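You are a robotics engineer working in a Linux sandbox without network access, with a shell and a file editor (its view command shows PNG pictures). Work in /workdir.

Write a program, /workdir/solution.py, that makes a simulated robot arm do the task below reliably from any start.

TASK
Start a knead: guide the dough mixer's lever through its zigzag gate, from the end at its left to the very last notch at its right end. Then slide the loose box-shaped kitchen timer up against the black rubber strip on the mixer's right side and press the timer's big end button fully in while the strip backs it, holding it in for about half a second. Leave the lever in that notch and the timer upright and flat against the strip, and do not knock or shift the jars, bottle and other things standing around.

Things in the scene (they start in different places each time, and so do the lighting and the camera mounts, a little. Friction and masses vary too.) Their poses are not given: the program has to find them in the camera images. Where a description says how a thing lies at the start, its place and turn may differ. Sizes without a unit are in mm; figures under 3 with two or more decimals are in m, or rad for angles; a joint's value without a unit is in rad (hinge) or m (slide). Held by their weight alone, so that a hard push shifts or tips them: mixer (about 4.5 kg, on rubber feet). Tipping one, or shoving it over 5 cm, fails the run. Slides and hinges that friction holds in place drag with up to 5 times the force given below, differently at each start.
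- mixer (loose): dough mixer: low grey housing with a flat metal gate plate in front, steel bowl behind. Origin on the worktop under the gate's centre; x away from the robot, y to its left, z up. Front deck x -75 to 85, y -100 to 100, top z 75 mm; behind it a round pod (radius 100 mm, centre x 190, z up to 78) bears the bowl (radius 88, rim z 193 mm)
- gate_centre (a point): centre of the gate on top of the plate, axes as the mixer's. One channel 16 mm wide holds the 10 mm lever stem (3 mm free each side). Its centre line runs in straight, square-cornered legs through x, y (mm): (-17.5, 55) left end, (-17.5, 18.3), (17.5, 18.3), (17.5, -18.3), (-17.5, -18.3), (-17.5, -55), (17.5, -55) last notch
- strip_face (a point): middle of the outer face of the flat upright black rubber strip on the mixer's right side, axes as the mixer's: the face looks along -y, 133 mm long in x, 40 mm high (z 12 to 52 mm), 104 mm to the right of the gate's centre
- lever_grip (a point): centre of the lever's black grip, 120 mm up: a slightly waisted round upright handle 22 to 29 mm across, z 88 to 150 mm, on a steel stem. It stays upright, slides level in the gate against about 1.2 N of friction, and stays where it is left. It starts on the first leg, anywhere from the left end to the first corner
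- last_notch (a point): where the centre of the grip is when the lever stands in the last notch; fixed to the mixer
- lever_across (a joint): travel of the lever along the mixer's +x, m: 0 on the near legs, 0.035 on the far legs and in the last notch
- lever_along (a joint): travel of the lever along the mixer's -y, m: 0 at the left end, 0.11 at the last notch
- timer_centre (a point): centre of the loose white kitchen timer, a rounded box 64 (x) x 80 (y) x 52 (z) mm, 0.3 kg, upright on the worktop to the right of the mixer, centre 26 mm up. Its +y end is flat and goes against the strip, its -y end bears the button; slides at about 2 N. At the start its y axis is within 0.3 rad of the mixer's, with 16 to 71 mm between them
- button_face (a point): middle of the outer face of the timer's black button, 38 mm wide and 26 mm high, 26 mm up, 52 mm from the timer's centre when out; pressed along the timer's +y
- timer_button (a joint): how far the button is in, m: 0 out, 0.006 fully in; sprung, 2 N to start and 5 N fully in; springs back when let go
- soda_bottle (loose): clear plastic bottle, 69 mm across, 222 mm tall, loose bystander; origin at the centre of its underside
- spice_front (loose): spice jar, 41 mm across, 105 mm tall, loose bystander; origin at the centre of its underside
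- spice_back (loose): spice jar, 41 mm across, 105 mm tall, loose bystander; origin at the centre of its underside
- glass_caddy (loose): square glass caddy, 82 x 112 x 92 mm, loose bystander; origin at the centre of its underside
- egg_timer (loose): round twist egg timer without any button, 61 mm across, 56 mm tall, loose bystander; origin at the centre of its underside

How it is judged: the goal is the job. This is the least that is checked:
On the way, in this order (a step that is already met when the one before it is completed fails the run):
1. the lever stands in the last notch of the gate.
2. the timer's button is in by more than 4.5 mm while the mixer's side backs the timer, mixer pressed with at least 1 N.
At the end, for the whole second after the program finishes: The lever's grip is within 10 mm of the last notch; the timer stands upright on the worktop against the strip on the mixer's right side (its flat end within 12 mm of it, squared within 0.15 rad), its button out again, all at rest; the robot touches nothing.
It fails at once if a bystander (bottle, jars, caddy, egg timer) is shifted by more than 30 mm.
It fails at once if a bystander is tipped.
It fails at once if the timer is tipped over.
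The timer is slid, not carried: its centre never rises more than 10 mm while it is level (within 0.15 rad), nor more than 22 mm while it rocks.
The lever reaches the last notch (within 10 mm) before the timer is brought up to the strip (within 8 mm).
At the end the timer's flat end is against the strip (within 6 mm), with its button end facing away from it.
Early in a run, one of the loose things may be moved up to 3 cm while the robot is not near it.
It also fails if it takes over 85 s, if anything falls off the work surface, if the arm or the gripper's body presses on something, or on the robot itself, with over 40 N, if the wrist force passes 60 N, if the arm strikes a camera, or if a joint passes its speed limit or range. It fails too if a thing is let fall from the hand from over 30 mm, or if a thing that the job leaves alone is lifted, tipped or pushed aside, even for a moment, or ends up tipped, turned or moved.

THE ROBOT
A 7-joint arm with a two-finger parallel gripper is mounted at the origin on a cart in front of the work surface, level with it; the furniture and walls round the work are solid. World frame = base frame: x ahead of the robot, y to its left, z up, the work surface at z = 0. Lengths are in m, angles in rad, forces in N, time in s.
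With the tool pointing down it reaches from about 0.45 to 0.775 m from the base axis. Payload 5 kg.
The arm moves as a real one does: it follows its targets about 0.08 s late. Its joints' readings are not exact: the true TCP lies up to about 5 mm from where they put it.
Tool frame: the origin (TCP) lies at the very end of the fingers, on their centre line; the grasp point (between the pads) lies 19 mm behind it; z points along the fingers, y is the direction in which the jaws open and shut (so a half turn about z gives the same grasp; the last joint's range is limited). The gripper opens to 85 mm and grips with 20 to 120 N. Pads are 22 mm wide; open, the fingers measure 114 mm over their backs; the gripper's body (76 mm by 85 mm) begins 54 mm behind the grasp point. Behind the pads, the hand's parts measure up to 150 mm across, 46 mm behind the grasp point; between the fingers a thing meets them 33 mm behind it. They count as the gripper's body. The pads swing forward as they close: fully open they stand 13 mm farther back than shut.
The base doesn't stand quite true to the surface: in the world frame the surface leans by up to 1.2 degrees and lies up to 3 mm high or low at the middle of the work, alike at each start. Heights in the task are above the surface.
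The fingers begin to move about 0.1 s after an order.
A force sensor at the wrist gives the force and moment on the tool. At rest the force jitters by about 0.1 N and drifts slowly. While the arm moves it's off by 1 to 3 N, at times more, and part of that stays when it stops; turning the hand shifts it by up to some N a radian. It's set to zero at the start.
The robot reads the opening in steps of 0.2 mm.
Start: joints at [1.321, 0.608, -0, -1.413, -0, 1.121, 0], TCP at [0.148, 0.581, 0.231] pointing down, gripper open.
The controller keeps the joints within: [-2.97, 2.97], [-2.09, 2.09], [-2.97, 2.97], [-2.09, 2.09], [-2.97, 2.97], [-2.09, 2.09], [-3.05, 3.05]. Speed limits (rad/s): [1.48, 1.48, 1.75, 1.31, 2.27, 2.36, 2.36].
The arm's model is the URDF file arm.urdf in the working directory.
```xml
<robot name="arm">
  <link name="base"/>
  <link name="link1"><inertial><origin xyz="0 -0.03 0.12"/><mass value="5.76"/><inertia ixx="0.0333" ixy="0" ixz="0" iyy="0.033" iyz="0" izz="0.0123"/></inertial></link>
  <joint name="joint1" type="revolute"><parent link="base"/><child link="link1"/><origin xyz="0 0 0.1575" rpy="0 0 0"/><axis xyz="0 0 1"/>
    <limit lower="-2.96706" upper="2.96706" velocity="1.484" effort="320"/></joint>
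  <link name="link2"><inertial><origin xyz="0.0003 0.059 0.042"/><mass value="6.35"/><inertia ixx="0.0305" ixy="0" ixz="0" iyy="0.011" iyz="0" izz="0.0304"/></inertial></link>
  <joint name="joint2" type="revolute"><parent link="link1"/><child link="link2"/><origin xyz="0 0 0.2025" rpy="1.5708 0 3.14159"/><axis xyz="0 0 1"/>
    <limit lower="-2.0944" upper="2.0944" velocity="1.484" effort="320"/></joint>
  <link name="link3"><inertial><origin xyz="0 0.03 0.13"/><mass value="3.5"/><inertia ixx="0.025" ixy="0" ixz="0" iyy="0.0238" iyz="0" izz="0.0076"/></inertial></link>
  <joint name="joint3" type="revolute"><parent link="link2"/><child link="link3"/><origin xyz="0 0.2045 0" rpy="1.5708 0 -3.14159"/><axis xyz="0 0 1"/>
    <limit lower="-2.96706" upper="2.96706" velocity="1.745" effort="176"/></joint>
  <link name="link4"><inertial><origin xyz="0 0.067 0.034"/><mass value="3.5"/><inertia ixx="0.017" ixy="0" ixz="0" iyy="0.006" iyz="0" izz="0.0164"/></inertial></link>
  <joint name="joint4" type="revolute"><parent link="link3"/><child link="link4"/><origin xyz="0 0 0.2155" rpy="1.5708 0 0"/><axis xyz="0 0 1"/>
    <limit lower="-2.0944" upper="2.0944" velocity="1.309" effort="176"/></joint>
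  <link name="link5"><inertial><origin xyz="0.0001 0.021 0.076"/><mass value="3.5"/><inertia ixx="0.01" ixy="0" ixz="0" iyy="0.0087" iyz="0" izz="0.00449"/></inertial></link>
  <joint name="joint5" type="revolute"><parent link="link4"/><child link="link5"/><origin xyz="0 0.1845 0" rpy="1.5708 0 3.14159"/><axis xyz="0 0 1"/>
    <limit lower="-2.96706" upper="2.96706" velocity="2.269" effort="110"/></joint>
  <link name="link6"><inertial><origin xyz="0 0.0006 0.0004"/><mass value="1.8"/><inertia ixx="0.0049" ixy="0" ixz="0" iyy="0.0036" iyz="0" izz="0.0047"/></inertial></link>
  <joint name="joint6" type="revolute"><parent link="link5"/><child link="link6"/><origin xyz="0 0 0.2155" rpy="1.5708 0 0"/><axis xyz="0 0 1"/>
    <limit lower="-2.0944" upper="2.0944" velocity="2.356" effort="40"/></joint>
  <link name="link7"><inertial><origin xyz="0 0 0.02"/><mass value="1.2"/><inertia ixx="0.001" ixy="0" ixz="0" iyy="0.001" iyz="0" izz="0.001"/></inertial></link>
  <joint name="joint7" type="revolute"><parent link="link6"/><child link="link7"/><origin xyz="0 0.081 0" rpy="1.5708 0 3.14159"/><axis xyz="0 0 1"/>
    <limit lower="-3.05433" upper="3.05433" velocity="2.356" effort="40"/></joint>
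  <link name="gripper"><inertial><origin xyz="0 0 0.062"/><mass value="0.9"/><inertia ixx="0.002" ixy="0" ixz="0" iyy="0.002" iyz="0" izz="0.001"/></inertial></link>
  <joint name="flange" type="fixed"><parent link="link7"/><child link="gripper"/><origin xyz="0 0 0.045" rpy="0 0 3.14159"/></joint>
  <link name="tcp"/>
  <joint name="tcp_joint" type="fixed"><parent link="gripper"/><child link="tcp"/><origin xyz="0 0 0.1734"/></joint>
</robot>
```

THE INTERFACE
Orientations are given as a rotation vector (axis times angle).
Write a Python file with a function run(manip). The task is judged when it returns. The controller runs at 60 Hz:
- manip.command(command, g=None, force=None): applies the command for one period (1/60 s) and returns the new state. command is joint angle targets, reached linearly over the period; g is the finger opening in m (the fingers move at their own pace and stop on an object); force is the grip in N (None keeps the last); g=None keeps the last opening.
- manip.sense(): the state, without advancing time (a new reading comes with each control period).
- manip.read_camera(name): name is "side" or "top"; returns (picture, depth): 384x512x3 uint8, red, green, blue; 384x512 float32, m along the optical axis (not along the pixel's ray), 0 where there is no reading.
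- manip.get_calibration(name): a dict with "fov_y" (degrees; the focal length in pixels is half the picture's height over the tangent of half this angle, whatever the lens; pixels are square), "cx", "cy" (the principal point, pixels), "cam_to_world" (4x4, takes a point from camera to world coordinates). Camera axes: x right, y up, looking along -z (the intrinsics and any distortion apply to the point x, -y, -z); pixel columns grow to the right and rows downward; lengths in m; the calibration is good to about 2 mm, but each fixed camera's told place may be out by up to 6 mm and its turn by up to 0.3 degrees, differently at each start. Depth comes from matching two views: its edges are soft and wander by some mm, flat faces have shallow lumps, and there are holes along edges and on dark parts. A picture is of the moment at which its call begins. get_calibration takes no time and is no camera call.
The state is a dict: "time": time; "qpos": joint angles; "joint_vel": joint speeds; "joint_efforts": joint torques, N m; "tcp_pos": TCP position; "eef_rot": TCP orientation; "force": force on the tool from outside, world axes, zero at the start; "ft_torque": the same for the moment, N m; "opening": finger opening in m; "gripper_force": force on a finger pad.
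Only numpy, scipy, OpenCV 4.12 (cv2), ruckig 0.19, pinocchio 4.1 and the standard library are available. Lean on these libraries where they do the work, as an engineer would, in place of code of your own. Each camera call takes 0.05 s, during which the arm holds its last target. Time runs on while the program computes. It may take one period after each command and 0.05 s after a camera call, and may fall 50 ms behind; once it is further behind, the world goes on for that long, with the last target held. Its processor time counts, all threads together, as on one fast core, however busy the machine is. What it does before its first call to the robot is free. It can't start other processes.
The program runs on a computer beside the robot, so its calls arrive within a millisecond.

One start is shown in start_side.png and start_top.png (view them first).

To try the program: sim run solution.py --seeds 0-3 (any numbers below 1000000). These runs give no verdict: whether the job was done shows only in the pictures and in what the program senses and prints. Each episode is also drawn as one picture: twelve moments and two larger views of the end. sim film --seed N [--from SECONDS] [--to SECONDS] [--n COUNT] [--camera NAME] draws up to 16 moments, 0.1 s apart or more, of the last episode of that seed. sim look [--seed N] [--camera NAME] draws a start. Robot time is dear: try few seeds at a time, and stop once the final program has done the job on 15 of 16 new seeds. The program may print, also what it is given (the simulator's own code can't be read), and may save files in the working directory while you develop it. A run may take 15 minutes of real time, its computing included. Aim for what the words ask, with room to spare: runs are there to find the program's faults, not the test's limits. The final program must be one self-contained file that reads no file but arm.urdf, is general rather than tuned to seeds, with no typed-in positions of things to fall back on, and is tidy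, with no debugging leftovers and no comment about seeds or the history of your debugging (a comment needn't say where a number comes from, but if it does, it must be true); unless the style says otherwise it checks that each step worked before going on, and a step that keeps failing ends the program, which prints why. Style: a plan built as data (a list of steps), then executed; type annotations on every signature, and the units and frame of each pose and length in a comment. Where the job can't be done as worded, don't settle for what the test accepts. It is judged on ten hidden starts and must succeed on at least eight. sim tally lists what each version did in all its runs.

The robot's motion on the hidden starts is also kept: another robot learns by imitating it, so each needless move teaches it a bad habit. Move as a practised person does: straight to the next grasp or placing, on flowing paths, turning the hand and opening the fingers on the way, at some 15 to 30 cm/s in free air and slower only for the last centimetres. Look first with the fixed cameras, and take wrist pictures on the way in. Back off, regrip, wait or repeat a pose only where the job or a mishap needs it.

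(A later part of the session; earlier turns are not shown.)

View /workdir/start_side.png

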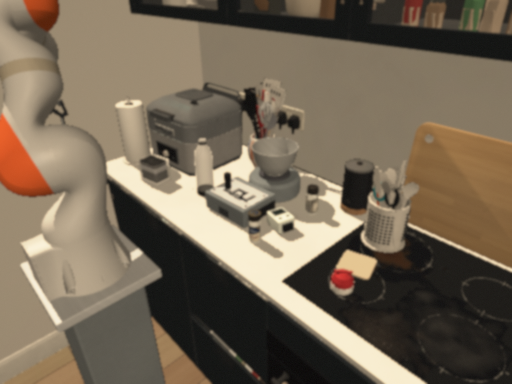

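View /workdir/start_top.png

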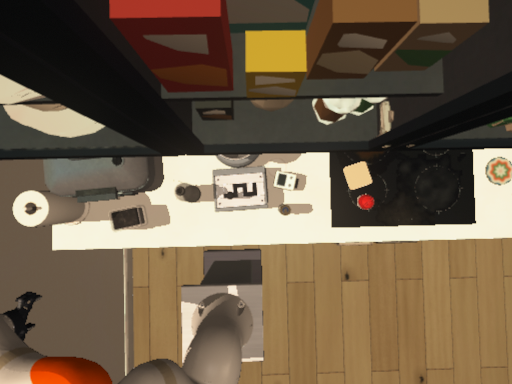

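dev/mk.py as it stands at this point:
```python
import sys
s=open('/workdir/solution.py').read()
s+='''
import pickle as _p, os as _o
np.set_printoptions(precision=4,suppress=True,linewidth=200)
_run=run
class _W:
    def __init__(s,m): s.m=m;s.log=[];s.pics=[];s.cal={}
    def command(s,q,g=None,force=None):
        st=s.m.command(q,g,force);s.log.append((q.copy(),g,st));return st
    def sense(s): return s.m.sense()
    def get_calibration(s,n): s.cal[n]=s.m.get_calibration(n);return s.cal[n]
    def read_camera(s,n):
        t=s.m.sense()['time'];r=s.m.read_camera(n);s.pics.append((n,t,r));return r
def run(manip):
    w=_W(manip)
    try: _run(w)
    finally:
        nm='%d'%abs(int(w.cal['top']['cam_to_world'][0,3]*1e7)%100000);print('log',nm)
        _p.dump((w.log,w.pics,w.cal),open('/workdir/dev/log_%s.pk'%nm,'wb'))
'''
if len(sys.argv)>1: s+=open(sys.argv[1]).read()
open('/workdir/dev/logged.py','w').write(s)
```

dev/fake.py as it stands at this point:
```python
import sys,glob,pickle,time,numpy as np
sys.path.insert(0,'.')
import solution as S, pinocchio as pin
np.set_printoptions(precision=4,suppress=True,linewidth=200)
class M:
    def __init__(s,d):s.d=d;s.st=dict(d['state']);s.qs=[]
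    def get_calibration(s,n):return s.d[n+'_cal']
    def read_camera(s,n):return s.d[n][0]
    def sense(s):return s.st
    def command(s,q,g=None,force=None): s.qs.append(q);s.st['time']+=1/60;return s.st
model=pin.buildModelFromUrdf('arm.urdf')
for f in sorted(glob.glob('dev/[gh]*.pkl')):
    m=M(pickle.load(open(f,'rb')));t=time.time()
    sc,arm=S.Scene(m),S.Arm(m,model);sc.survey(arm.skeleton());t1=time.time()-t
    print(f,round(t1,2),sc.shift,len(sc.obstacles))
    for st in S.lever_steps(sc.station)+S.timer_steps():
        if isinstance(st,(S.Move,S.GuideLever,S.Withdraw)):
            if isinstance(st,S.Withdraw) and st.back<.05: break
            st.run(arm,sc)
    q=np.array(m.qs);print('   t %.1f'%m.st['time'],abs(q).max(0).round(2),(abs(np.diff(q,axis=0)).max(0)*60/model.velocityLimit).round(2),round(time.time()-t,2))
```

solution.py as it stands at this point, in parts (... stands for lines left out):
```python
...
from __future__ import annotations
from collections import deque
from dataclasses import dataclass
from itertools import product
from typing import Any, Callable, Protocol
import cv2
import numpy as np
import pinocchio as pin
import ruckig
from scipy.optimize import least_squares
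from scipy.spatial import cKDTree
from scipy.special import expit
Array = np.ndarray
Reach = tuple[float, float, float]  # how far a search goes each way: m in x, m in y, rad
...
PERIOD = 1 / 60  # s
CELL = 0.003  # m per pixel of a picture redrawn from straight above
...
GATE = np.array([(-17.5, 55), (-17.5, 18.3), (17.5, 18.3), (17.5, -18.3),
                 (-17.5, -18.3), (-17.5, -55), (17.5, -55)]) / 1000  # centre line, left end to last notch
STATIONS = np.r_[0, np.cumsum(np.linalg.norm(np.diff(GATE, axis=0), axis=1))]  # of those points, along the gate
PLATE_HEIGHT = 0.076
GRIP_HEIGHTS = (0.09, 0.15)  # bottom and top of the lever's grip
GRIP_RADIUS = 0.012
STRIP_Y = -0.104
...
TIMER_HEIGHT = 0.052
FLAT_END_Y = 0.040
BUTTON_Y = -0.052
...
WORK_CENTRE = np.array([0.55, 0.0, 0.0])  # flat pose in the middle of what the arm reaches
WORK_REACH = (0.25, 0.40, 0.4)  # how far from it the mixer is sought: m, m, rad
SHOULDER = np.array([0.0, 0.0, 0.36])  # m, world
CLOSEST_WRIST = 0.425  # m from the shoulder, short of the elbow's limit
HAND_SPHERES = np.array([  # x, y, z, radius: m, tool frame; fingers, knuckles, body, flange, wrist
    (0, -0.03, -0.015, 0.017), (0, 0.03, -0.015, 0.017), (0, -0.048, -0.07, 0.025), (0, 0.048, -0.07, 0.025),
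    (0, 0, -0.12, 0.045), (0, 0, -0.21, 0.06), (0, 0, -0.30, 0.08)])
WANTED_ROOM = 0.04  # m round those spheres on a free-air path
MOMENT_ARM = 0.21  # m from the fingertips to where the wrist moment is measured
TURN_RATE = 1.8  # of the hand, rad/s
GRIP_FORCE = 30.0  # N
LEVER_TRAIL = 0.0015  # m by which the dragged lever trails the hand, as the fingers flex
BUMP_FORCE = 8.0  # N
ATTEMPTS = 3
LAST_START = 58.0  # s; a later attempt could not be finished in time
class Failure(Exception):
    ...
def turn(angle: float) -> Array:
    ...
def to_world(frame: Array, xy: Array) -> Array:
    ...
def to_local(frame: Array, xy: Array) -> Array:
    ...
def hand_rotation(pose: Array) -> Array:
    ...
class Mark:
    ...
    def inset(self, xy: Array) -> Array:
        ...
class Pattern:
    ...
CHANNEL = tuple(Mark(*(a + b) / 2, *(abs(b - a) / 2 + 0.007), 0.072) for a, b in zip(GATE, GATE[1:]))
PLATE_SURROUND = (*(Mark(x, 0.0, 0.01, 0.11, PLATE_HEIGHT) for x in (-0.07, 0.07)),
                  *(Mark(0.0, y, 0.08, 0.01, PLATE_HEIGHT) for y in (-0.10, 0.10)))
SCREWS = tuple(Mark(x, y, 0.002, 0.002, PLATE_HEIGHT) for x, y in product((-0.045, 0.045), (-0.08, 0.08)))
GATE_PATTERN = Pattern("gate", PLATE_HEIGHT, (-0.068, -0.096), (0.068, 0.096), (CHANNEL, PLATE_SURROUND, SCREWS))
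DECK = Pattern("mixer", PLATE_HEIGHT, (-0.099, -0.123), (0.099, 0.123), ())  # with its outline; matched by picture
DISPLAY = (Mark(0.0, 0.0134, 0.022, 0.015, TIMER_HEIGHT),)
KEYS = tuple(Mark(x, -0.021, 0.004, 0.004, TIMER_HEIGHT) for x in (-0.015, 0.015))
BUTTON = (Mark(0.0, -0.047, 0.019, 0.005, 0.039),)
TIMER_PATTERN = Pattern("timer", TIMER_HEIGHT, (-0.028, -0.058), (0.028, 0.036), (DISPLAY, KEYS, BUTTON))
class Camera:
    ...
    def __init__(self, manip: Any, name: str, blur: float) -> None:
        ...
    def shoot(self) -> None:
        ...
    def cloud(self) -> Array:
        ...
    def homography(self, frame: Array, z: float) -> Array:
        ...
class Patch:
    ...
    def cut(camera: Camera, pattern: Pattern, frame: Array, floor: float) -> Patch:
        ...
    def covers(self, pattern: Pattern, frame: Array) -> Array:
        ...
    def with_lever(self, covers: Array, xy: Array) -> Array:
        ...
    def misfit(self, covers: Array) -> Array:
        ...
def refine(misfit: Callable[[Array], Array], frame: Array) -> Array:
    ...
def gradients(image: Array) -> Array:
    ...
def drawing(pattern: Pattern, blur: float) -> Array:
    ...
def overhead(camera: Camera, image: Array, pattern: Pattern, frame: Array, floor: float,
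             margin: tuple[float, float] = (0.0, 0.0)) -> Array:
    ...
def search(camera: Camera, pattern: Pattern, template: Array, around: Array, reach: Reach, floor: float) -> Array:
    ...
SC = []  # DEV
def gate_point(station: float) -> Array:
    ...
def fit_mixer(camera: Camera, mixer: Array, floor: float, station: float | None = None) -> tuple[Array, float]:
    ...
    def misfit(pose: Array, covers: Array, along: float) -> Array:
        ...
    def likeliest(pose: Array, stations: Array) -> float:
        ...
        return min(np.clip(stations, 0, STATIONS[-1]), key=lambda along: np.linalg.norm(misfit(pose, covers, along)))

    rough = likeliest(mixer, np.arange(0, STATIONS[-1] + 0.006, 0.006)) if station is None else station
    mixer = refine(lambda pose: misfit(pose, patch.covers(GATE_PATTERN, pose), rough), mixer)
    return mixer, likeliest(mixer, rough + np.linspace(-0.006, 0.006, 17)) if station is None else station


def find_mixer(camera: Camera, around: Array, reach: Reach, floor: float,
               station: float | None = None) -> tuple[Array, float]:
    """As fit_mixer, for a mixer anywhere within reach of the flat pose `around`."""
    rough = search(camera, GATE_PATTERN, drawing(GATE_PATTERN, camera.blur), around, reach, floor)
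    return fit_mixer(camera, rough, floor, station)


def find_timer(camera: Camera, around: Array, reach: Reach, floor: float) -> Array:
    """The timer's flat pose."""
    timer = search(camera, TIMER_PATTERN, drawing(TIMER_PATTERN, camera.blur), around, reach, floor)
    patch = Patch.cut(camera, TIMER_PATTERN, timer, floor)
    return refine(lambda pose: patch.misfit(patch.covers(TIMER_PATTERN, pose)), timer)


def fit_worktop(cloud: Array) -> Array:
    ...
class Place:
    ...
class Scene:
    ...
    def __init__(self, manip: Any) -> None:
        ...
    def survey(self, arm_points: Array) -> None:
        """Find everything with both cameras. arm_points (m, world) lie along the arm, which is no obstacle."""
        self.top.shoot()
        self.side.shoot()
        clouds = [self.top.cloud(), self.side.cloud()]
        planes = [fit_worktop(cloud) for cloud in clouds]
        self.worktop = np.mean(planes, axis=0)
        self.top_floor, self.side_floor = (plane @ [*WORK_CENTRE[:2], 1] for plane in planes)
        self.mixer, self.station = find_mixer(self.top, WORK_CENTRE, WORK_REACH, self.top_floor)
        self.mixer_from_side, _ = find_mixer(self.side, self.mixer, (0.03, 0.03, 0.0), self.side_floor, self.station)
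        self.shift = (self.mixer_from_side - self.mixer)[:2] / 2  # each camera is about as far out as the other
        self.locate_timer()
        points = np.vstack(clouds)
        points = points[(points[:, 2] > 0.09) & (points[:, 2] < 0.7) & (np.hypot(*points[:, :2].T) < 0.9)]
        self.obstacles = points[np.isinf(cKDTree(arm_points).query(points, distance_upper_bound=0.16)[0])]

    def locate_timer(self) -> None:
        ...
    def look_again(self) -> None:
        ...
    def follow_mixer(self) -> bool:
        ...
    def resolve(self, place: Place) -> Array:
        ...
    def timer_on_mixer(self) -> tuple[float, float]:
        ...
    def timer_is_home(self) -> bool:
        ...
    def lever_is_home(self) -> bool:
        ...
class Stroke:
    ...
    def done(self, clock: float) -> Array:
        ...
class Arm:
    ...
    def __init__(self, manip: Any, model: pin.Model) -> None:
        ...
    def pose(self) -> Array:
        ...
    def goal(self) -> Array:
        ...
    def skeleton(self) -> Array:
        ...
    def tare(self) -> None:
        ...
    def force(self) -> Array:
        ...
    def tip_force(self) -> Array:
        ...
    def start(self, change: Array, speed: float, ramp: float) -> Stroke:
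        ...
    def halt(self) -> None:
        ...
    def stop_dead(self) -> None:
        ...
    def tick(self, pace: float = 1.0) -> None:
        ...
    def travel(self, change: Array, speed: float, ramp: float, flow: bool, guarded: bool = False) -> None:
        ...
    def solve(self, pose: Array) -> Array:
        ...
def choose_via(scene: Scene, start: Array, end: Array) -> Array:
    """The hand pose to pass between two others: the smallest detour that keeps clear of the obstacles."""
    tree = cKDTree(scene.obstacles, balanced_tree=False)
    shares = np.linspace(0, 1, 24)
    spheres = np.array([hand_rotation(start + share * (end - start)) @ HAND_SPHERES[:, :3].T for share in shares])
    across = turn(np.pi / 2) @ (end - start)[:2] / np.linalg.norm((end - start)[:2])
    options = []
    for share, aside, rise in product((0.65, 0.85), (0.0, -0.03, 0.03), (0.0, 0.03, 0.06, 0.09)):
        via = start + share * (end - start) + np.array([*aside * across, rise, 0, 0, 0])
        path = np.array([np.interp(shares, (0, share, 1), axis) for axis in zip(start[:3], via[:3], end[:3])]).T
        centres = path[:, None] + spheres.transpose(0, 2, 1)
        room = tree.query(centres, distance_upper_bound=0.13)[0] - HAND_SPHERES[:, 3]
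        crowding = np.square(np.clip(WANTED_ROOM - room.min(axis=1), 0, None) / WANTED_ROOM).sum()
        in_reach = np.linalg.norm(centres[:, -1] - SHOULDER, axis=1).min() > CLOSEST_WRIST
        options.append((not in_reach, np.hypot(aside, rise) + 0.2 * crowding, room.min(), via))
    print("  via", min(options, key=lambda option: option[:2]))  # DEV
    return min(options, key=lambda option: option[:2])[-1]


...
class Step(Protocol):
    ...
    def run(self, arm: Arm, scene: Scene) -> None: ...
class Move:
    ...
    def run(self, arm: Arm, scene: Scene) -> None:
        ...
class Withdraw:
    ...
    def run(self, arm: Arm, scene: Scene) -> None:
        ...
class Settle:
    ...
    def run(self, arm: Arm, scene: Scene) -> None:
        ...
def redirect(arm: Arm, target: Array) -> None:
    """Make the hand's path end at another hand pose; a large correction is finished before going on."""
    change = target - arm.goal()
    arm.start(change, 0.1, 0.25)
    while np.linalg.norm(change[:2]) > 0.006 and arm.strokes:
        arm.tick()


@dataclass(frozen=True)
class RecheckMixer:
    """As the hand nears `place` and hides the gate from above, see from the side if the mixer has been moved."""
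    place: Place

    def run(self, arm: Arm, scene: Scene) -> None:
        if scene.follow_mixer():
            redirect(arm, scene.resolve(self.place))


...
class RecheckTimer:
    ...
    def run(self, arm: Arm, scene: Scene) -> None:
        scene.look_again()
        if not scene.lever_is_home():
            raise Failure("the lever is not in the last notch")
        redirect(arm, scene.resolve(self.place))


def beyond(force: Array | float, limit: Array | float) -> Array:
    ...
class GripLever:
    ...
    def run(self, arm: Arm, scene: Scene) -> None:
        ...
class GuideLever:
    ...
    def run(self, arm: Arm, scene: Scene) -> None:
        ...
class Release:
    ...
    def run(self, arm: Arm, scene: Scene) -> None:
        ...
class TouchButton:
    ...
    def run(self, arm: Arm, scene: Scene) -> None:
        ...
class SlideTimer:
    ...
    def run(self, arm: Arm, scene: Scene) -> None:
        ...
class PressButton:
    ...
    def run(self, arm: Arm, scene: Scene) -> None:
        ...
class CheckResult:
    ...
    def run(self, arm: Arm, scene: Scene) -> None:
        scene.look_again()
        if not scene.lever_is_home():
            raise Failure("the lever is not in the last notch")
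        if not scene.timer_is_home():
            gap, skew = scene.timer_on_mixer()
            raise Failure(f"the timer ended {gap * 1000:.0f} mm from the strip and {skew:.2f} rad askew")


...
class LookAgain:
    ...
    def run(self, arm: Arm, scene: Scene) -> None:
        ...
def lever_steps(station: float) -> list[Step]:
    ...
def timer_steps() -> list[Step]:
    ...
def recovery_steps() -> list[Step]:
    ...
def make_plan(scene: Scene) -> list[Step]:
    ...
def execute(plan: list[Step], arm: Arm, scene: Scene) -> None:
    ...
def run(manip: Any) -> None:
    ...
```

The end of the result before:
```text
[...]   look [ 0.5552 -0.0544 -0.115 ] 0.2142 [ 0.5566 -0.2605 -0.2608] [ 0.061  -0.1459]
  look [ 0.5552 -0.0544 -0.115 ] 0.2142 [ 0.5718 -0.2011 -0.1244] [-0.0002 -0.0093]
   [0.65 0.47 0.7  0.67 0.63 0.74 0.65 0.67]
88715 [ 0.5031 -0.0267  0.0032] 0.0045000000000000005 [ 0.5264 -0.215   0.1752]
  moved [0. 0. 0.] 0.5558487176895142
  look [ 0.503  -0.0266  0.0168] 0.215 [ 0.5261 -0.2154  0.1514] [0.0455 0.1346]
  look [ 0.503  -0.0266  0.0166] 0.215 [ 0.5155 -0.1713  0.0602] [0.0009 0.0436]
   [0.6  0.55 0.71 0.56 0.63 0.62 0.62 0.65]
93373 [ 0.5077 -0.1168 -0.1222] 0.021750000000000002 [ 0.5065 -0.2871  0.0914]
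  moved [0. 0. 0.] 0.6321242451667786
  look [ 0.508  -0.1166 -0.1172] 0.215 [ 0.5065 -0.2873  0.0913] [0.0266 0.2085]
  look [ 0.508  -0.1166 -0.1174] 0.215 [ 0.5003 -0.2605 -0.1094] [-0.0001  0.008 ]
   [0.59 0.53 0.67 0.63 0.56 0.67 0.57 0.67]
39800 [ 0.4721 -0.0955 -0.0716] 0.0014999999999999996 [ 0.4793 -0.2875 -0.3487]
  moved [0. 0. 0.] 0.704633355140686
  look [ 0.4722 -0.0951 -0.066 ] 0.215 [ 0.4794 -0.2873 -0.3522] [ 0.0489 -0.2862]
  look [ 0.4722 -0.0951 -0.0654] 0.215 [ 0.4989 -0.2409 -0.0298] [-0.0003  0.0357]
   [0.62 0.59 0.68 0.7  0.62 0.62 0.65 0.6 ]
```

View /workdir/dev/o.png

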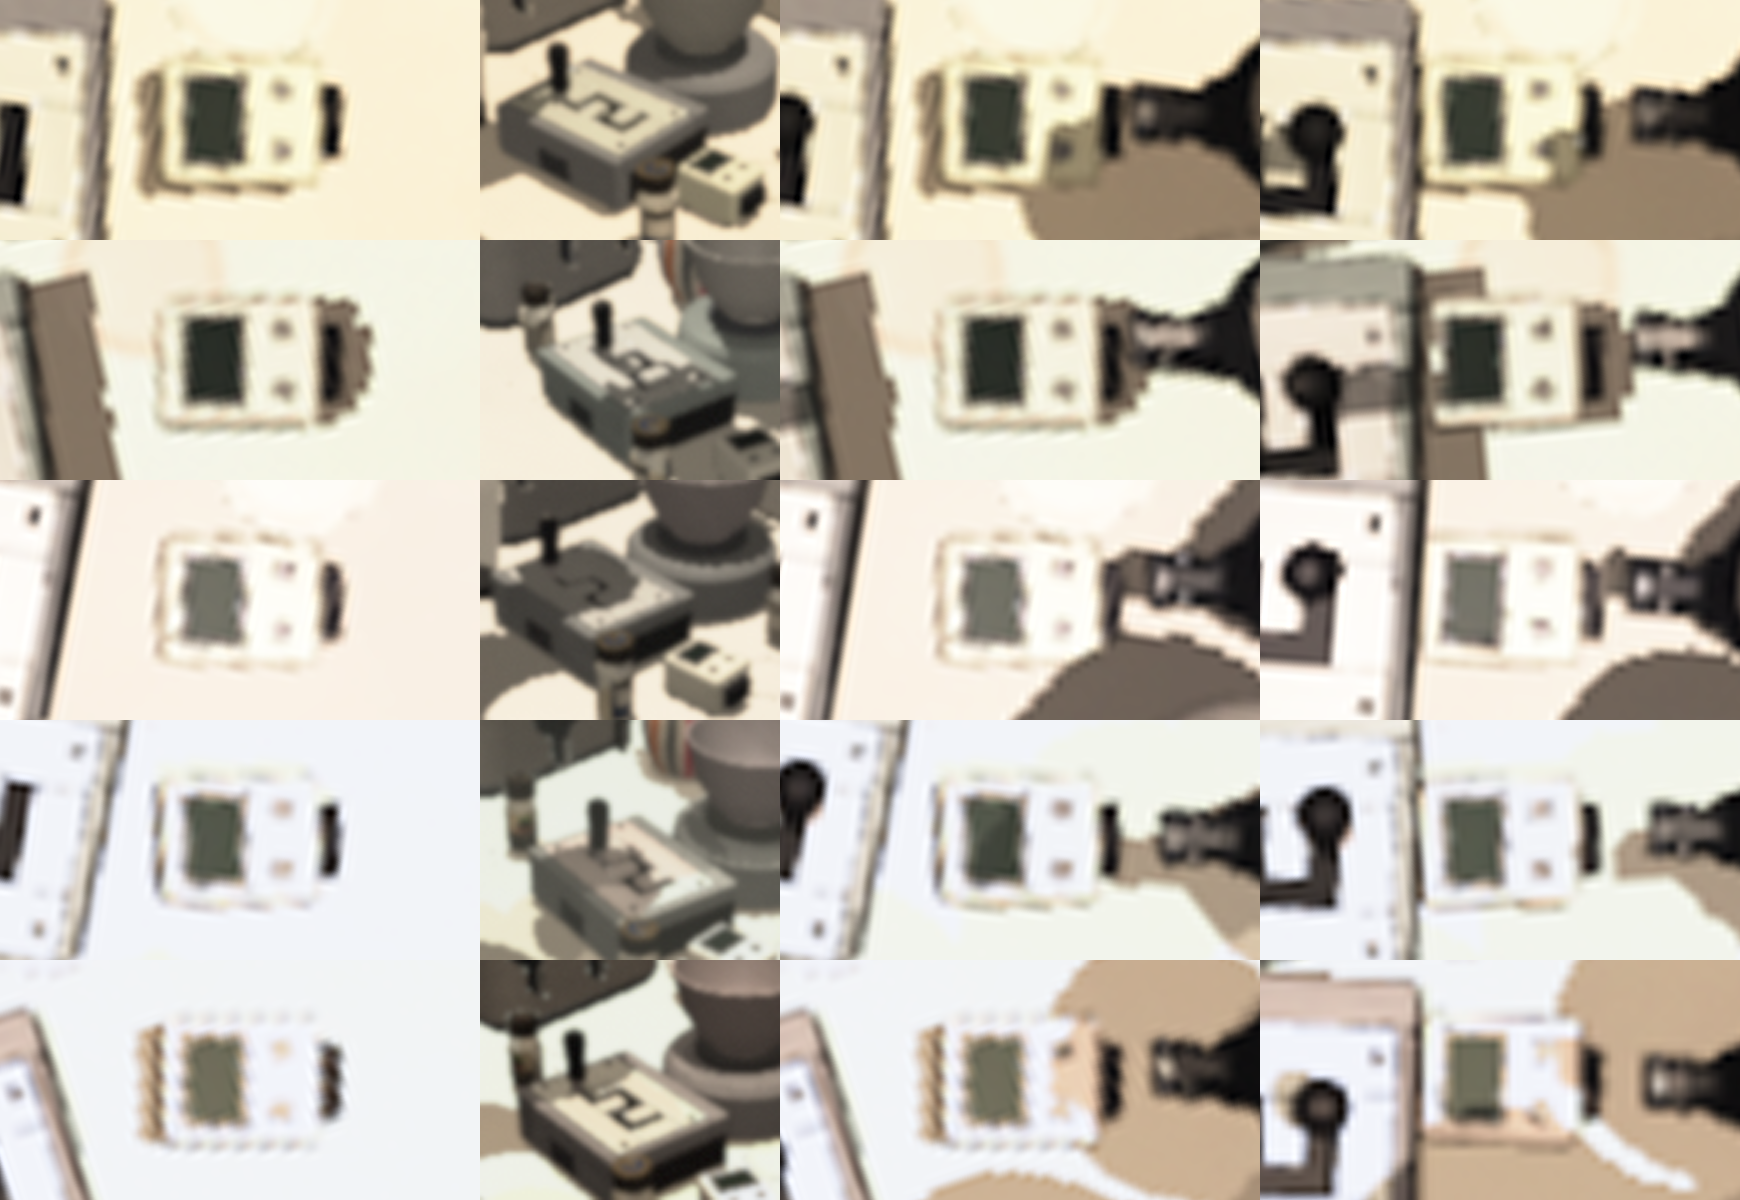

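```bash
cd /workdir; python - <<'E'
s=open('solution.py').read()
s=s.replace('''        self.mixer_from_side, _ = find_mixer(self.side, self.mixer, (0.03, 0.03, 0.0), self.side_floor, self.station)
''','''        gate = overhead(self.top, self.top.tone, GATE_PATTERN, self.mixer, self.top_floor)
        rough = search(self.side, GATE_PATTERN, gate, self.mixer, (0.03, 0.03, 0.0), self.side_floor)
        self.mixer_from_side, _ = fit_mixer(self.side, rough, self.side_floor, self.station)
''')
a=s.index("def find_mixer(");b=s.index("def find_timer")
s=s[:a]+'''def find_mixer(camera: Camera, around: Array, reach: Reach, floor: float) -> tuple[Array, float]:
    """The mixer's flat pose, and how far (m) the lever is along the gate."""
    return fit_mixer(camera, search(camera, GATE_PATTERN, drawing(GATE_PATTERN, camera.blur), around, reach, floor), floor)


'''+s[b:]
s=s.replace('''        scene.look_again()
        if not scene.lever_is_home():
            raise Failure("the lever is not in the last notch")
        redirect(arm, scene.resolve(self.place))''','''        earlier = scene.timer
        scene.look_again()
        if not scene.lever_is_home():
            raise Failure("the lever is not in the last notch")
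        if np.all(abs(scene.timer - earlier) < (0.002, 0.002, 0.05)):
            scene.timer = earlier  # not moved, and seen better before the hand's shadow fell on it
        else:
            redirect(arm, scene.resolve(self.place))''')
s=s.replace("WANTED_ROOM = 0.04 ","WANTED_ROOM = 0.05 ")
s=s.replace("product((0.65, 0.85), (0.0, -0.03, 0.03), (0.0, 0.03, 0.06, 0.09))","product((0.65, 0.85), (0.0, -0.03, 0.03), (0.0, 0.02, 0.04, 0.06, 0.08))")
open('solution.py','w').write(s)
E
cat > dev/fake.py <<'E'
import sys,glob,pickle,time,numpy as np
sys.path.insert(0,'.')
import solution as S, pinocchio as pin
from scipy.spatial import cKDTree
S.print=lambda *a,**k:None
np.set_printoptions(precision=3,suppress=True,linewidth=200)
class M:
    def __init__(s,d):s.d=d;s.st=dict(d['state']);s.qs=[]
    def get_calibration(s,n):return s.d[n+'_cal']
    def read_camera(s,n):return s.d[n][0]
    def sense(s):return s.st
    def command(s,q,g=None,force=None): s.qs.append(q);s.st['time']+=1/60;return s.st
model=pin.buildModelFromUrdf('arm.urdf');dat=model.createData();DD=[]
for f in sorted(glob.glob('dev/[gh]*.pkl')):
    m=M(pickle.load(open(f,'rb')));S.SC.clear()
    sc,arm=S.Scene(m),S.Arm(m,model);sc.survey(arm.skeleton());DD.append(sc.mixer_from_side-sc.mixer)
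    L=S.to_local(sc.mixer,sc.obstacles[:,:2]);z=sc.obstacles[:,2]
    b=(z<.26)&(z>.15)&(((L[:,1]>.13)&(L[:,1]<.25)&(abs(L[:,0]+.02)<.09)&(sc.obstacles[:,1]<.19))|((L[:,1]<-.11)&(L[:,1]>-.26)&(L[:,0]<.22)))
    top=sc.obstacles[b][np.argsort(-z[b])[:6]].mean(0) if b.sum()>6 else np.zeros(3)
    for st in S.lever_steps(sc.station)+S.timer_steps():
        if isinstance(st,(S.Move,S.GuideLever,S.Withdraw)):
            if isinstance(st,S.Withdraw) and st.back<.05: break
            st.run(arm,sc)
    S.Withdraw(-.03-sc.timer_on_mixer()[0],0,.05).run(arm,sc);S.Settle().run(arm,sc)
    C=[]
    for q in m.qs:
        pin.framesForwardKinematics(model,dat,q);T=dat.oMf[arm.tcp];C.append(S.HAND_SPHERES[:,:3]@T.rotation.T+T.translation)
    C=np.array(C);r=S.HAND_SPHERES[:,3]
    lever=np.hypot(*(sc.obstacles[:,:2]-S.to_world(sc.mixer,S.gate_point(sc.station))).T)<.05
    ob=sc.obstacles[~lever&(z>.098)];d,i=cKDTree(ob).query(C);d=d-r;k=np.unravel_index(d.argmin(),d.shape)
    cab=np.hypot(np.maximum(.595-C[...,0],0),np.maximum(.60-C[...,2],0))-r
    bo=np.minimum(np.hypot(np.maximum(np.hypot(*(C[...,:2]-top[:2]).T).T-.035,0),np.maximum(C[...,2]-.19,0)),np.hypot(np.maximum(np.hypot(*(C[...,:2]-top[:2]).T).T-.016,0),np.maximum(C[...,2]-.225,0)))-r
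    print(np.round(S.SC,2),'room %.3f t=%.1f sph %d at'%(d.min(),k[0]/60,k[1]),S.to_local(sc.mixer,ob[i[k]][:2]),'%.2f'%ob[i[k]][2],'cab %.3f'%cab.min(),'bottle z %.3f room %.3f t=%.1f'%(top[2],bo.min(),bo.min(1).argmin()/60),'zmax %.3f q4 %.2f'%(C[:,0,2].max()-.015,abs(np.array(m.qs)[:,3]).max()))
print(np.mean(DD,0),np.std(DD,0))
E
python dev/fake.py
```

```text
[0.66 0.4  0.77] room 0.015 t=5.1 sph 3 at [0.102 0.008] 0.17 cab 0.043 bottle z 0.200 room 0.040 t=9.0 zmax 0.231 q4 1.98
[0.67 0.45 0.72] room 0.021 t=5.9 sph 3 at [ 0.113 -0.029] 0.18 cab 0.075 bottle z 0.211 room 0.038 t=2.0 zmax 0.268 q4 1.97
[0.61 0.51 0.71] room 0.014 t=5.5 sph 3 at [0.107 0.002] 0.18 cab 0.068 bottle z 0.209 room 0.027 t=2.0 zmax 0.231 q4 2.01
[0.65 0.43 0.71] room 0.018 t=5.4 sph 3 at [ 0.109 -0.002] 0.18 cab 0.030 bottle z 0.207 room 0.063 t=9.1 zmax 0.231 q4 1.92
[0.62 0.55 0.68] room 0.017 t=5.9 sph 3 at [ 0.108 -0.01 ] 0.18 cab 0.087 bottle z 0.216 room 0.060 t=9.5 zmax 0.238 q4 2.04
[0.62 0.35 0.73] room 0.021 t=5.2 sph 3 at [ 0.107 -0.002] 0.16 cab 0.092 bottle z 0.217 room 0.030 t=8.8 zmax 0.231 q4 2.01
[0.59 0.49 0.66] room 0.018 t=5.4 sph 3 at [ 0.11  -0.003] 0.18 cab 0.059 bottle z 0.210 room 0.055 t=12.2 zmax 0.231 q4 2.04
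[0.63 0.53 0.68] room 0.014 t=5.6 sph 3 at [0.103 0.001] 0.19 cab 0.097 bottle z 0.214 room 0.044 t=2.2 zmax 0.272 q4 2.02
[0.72 0.6  0.75] room 0.017 t=5.7 sph 3 at [ 0.107 -0.003] 0.18 cab 0.056 bottle z 0.214 room 0.080 t=9.4 zmax 0.231 q4 2.05
[0.61 0.4  0.72] room 0.019 t=4.7 sph 3 at [ 0.11  -0.005] 0.18 cab 0.104 bottle z 0.215 room 0.031 t=8.5 zmax 0.231 q4 2.00
[0.63 0.53 0.73] room 0.021 t=6.0 sph 3 at [ 0.114 -0.012] 0.19 cab 0.031 bottle z 0.213 room 0.050 t=2.4 zmax 0.231 q4 1.93
[0.61 0.46 0.66] room 0.012 t=5.1 sph 3 at [0.098 0.003] 0.18 cab 0.062 bottle z 0.202 room 0.043 t=9.0 zmax 0.231 q4 2.00
[0.62 0.49 0.78] room 0.015 t=5.2 sph 3 at [0.103 0.002] 0.18 cab 0.078 bottle z 0.212 room 0.034 t=9.1 zmax 0.231 q4 1.99
[0.68 0.54 0.71] room 0.014 t=5.8 sph 3 at [ 0.101 -0.006] 0.18 cab 0.061 bottle z 0.221 room 0.023 t=9.5 zmax 0.231 q4 2.04
[-0.002  0.001  0.008] [0.005 0.007 0.008]
```

```bash
cd /workdir; python - <<'E'
s=open('solution.py').read()
s=s.replace('''        points = np.vstack(clouds)
        points = points[(points[:, 2] > 0.09) & (points[:, 2] < 0.7) & (np.hypot(*points[:, :2].T) < 0.9)]
        self.obstacles = points[np.isinf(cKDTree(arm_points).query(points, distance_upper_bound=0.16)[0])]
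''','''        self.add_obstacles(np.vstack(clouds), arm_points)

    def add_obstacles(self, cloud: Array, arm_points: Array) -> None:
        """Note the points (m, world) that are high enough to be in the hand's way and are not on the arm."""
        points = cloud[(cloud[:, 2] > 0.09) & (cloud[:, 2] < 0.7) & (np.hypot(*cloud[:, :2].T) < 0.9)]
        off_arm = np.isinf(cKDTree(arm_points).query(points, distance_upper_bound=0.16)[0])
        self.obstacles = np.vstack([self.obstacles, points[off_arm]])
''')
s=s.replace('''        if scene.follow_mixer():
''','''        moved = scene.follow_mixer()
        scene.add_obstacles(scene.side.cloud(), arm.skeleton())
        if moved:
''')
s=s.replace("see from the side if the mixer has been moved.","see from the side if anything has been moved.")
open('solution.py','w').write(s)
E
python dev/mk.py; sim run dev/logged.py --seeds 8-11 | grep -v drawn;  sim run dev/logged.py --seeds 3 | grep -v drawn
```

```text
seed 8: ran (17.47 s, 0.29 s of it while the program computed)
  peaks (forces smoothed over 0.04 s; joint_speed as a share of its limit): {'wrist_N': 11.16, 'joint_speed': 0.53}
  printed:
    survey [0.4589 0.0494 0.0641] 0.03225 [ 0.0471 -0.2243] [-0.0001 -0.0034]
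    Move 0.3;   via (False, np.float64(0.0), np.float64(0.05946708139384567), array([0.3378, 0.2474, 0.2172, 1.525 , 0.    , 0.    ]))
    Move 2.43; RecheckMixer 2.8;   moved [0. 0. 0.] 0.6611239314079285
    Move 2.85; GripLever 3.53;   grip 0.027084 miss 0.0023 given 0.0002
    GuideLever 4.45; GuideLever 4.67; GuideLever 5.48; GuideLever 6.3; GuideLever 7.15; GuideLever 7.97; Release 9.05; Withdraw 9.22; Move 9.6;   via (False, np.float64(0.0068522697504910315), np.float64(0.04543873863225039), array([ 0.4829, -0.1717,  0.1147,  0.4681,  0.1604, -0.0259]))
    Move 10.63; RecheckTimer 10.98;   look [0.4589 0.0496 0.0712] 0.215 [ 0.4913 -0.1391 -0.1627] [ 0.0476 -0.2338]
    Move 11.03; TouchButton 11.57;   touch [ 0.     -0.0613] 12.4333
    SlideTimer 12.43;   slid 0.0477 0.0475 0.0 [ 0.5857 -1.6477] 13.6833
    PressButton 13.68;   pressed [-0.0002  0.0083] [ -0.1943 -10.0204] [-0.9862 -9.965 ] 14.9
    Withdraw 14.9; Withdraw 15.25; Settle 15.68; CheckResult 16.03;   look [0.4589 0.0496 0.0712] 0.215 [ 0.499  -0.0919  0.0726] [-0.      0.0014]
    Done: the lever is in the last notch, the timer is against the strip and its button was pressed.
    log 27911
seed 9: ran (17.24 s, 0.21 s of it while the program computed)
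  peaks (forces smoothed over 0.04 s; joint_speed as a share of its limit): {'wrist_N': 10.91, 'joint_speed': 0.6}
  printed:
    survey [ 0.5214 -0.067   0.0574] 0.026250000000000002 [ 0.0254 -0.3043] [-0.0066  0.0023]
    Move 0.25;   via (False, np.float64(0.0), np.float64(0.0636459843009396), array([0.3741, 0.1794, 0.2136, 1.5207, 0.    , 0.    ]))
    Move 2.8; RecheckMixer 3.17;   moved [0. 0. 0.] 0.6881213188171387
    Move 3.22; GripLever 3.9;   grip 0.027084 miss -0.0014 given -0.0007
    GuideLever 4.82; GuideLever 5.08; GuideLever 5.9; GuideLever 6.72; GuideLever 7.57; GuideLever 8.38; Release 9.47; Withdraw 9.63; Move 10.02;   via (False, np.float64(0.021430187500960336), np.float64(0.043361791498178794), array([ 0.5334, -0.2666,  0.1084,  0.4093,  0.1576, -0.0397]))
    Move 11.08; RecheckTimer 11.43;   look [ 0.5213 -0.0668  0.0618] 0.215 [ 0.5587 -0.2325 -0.246 ] [ 0.0256 -0.3078]
    Move 11.48; TouchButton 12.02;   touch [ 0.   -0.07] 12.6667
    SlideTimer 12.67;   slid 0.0259 0.0258 0.0 [ 0.7104 -1.7688] 13.6
    PressButton 13.6;   pressed [0.0019 0.0062] [ -0.2014 -10.1187] [ -0.6712 -10.364 ] 14.6833
    Withdraw 14.68; Withdraw 15.03; Settle 15.48; CheckResult 15.83;   look [ 0.5213 -0.0668  0.0617] 0.215 [ 0.5737 -0.2076  0.0422] [-0.0002 -0.0195]
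    Done: the lever is in the last notch, the timer is against the strip and its button was pressed.
    log 15611
seed 10: ran (17.68 s, 0.27 s of it while the program computed)
  peaks (forces smoothed over 0.04 s; joint_speed as a share of its limit): {'wrist_N': 11.25, 'joint_speed': 0.58}
  printed:
    survey [ 0.5185 -0.1577 -0.1048] 0.018000000000000002 [ 0.0331 -0.0602] [-0.0017  0.002 ]
    Move 0.31;   via (False, np.float64(0.0), np.float64(0.05944666905505605), array([0.379 , 0.1274, 0.2144, 1.4153, 0.    , 0.    ]))
    Move 3.12; RecheckMixer 3.49;   moved [0. 0. 0.] 0.622646152973175
    Move 3.54; GripLever 4.22;   grip 0.027084 miss 0.0023 given 0.0007
    GuideLever 5.14; GuideLever 5.59; GuideLever 6.41; GuideLever 7.22; GuideLever 8.07; GuideLever 8.89; Release 9.97; Withdraw 10.14; Move 10.53;   via (False, np.float64(0.0009774474880855123), np.float64(0.048015961041144944), array([ 0.507 , -0.3964,  0.1076,  0.0797,  0.2096, -0.0349]))
    Move 11.66; RecheckTimer 12.01;   look [ 0.5185 -0.1575 -0.0989] 0.215 [ 0.517  -0.3354 -0.1651] [ 0.0332 -0.0663]
    Move 12.06; TouchButton 12.59;   touch [ 0.     -0.0694] 13.2583
    SlideTimer 13.26;   slid 0.0337 0.0333 0.0 [-0.0225 -1.286 ] 14.0417
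    PressButton 14.04;   pressed [-0.0001  0.0064] [ -0.2801 -10.0183] [ 0.241  -9.8616] 15.125
    Withdraw 15.12; Withdraw 15.47; Settle 15.93; CheckResult 16.27;   look [ 0.5185 -0.1575 -0.0986] 0.215 [ 0.524  -0.3031 -0.1114] [ 0.0003 -0.0128]
    Done: the lever is in the last notch, the timer is against the strip and its button was pressed.
    log 66194
seed 11: ran (18.88 s, 0.28 s of it while the program computed)
  peaks (forces smoothed over 0.04 s; joint_speed as a share of its limit): {'wrist_N': 12.26, 'joint_speed': 0.6}
  printed:
    survey [ 0.5486 -0.0823 -0.1326] 0.00525 [0.0693 0.2721] [0.0021 0.0005]
    Move 0.33;   via (False, np.float64(0.0), np.float64(0.05904140555496773), array([0.4029, 0.1839, 0.2165, 1.3972, 0.    , 0.    ]))
    Move 2.94; RecheckMixer 3.31;   moved [0. 0. 0.] 0.7329861521720886
    Move 3.36; GripLever 4.04;   grip 0.027306 miss 0.0063 given 0.0036
    GuideLever 4.99; GuideLever 5.72; GuideLever 6.54; GuideLever 7.36; GuideLever 8.21; GuideLever 9.03; Release 10.11; Withdraw 10.28; Move 10.66;   via (False, np.float64(0.001253709809325217), np.float64(0.047592999657777926), array([ 0.5681, -0.3538,  0.1122,  0.3344,  0.2104,  0.0296]))
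    Move 11.72; RecheckTimer 12.07;   look [ 0.5487 -0.0822 -0.1272] 0.215 [ 0.5488 -0.2961  0.1399] [0.0695 0.2671]
    Move 12.12; TouchButton 12.66;   touch [ 0.     -0.0634] 13.475
    SlideTimer 13.47;   slid 0.07 0.0695 0.0 [-0.5187 -1.4541] 15.325
    PressButton 15.32;   pressed [-0.0025  0.0054] [-0.3009 -9.7829] [ 0.3212 -9.7344] 16.325
    Withdraw 16.32; Withdraw 16.69; Settle 17.12; CheckResult 17.48;   look [ 0.5487 -0.0822 -0.1274] 0.215 [ 0.5409 -0.2266 -0.1382] [ 0.0002 -0.0108]
    Done: the lever is in the last notch, the timer is against the strip and its button was pressed.
    log 46850
4 run
seed 3: ran (17.7 s, 0.18 s of it while the program computed)
  peaks (forces smoothed over 0.04 s; joint_speed as a share of its limit): {'wrist_N': 10.9, 'joint_speed': 0.51}
  printed:
    survey [ 0.5031 -0.0267  0.0032] 0.0045000000000000005 [0.045 0.172] [0.0011 0.0019]
    Move 0.23;   via (False, np.float64(0.0451379310345364), np.float64(0.041199466980086696), array([0.4102, 0.0934, 0.2298, 1.536 , 0.    , 0.    ]))
    Move 2.59; RecheckMixer 2.96;   moved [0. 0. 0.] 0.5565756559371948
    Move 3.01; GripLever 3.69;   grip 0.027084 miss -0.001 given -0.0003
    GuideLever 4.61; GuideLever 5.36; GuideLever 6.17; GuideLever 6.99; GuideLever 7.84; GuideLever 8.66; Release 9.74; Withdraw 9.91; Move 10.29;   via (False, np.float64(0.0059242732643732254), np.float64(0.045599052224133366), array([ 0.5354, -0.2427,  0.112 ,  0.6647,  0.16  ,  0.0283]))
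    Move 11.16; RecheckTimer 11.51;   look [ 0.5031 -0.0268  0.0179] 0.215 [ 0.5264 -0.2151  0.1735] [0.0452 0.1556]
    Move 11.56; TouchButton 12.09;   touch [ 0.     -0.0627] 12.925
    SlideTimer 12.93;   slid 0.0451 0.0451 0.0 [-0.1271 -1.3128] 14.0417
    PressButton 14.04;   pressed [-0.0025  0.0074] [-0.1604 -9.6905] [ -0.2059 -10.3159] 15.1583
    Withdraw 15.16; Withdraw 15.51; Settle 15.94; CheckResult 16.29;   look [ 0.5031 -0.0268  0.0177] 0.215 [ 0.5135 -0.1705  0.0113] [-0.0001 -0.0064]
    Done: the lever is in the last notch, the timer is against the strip and its button was pressed.
    log 88715
1 run
```

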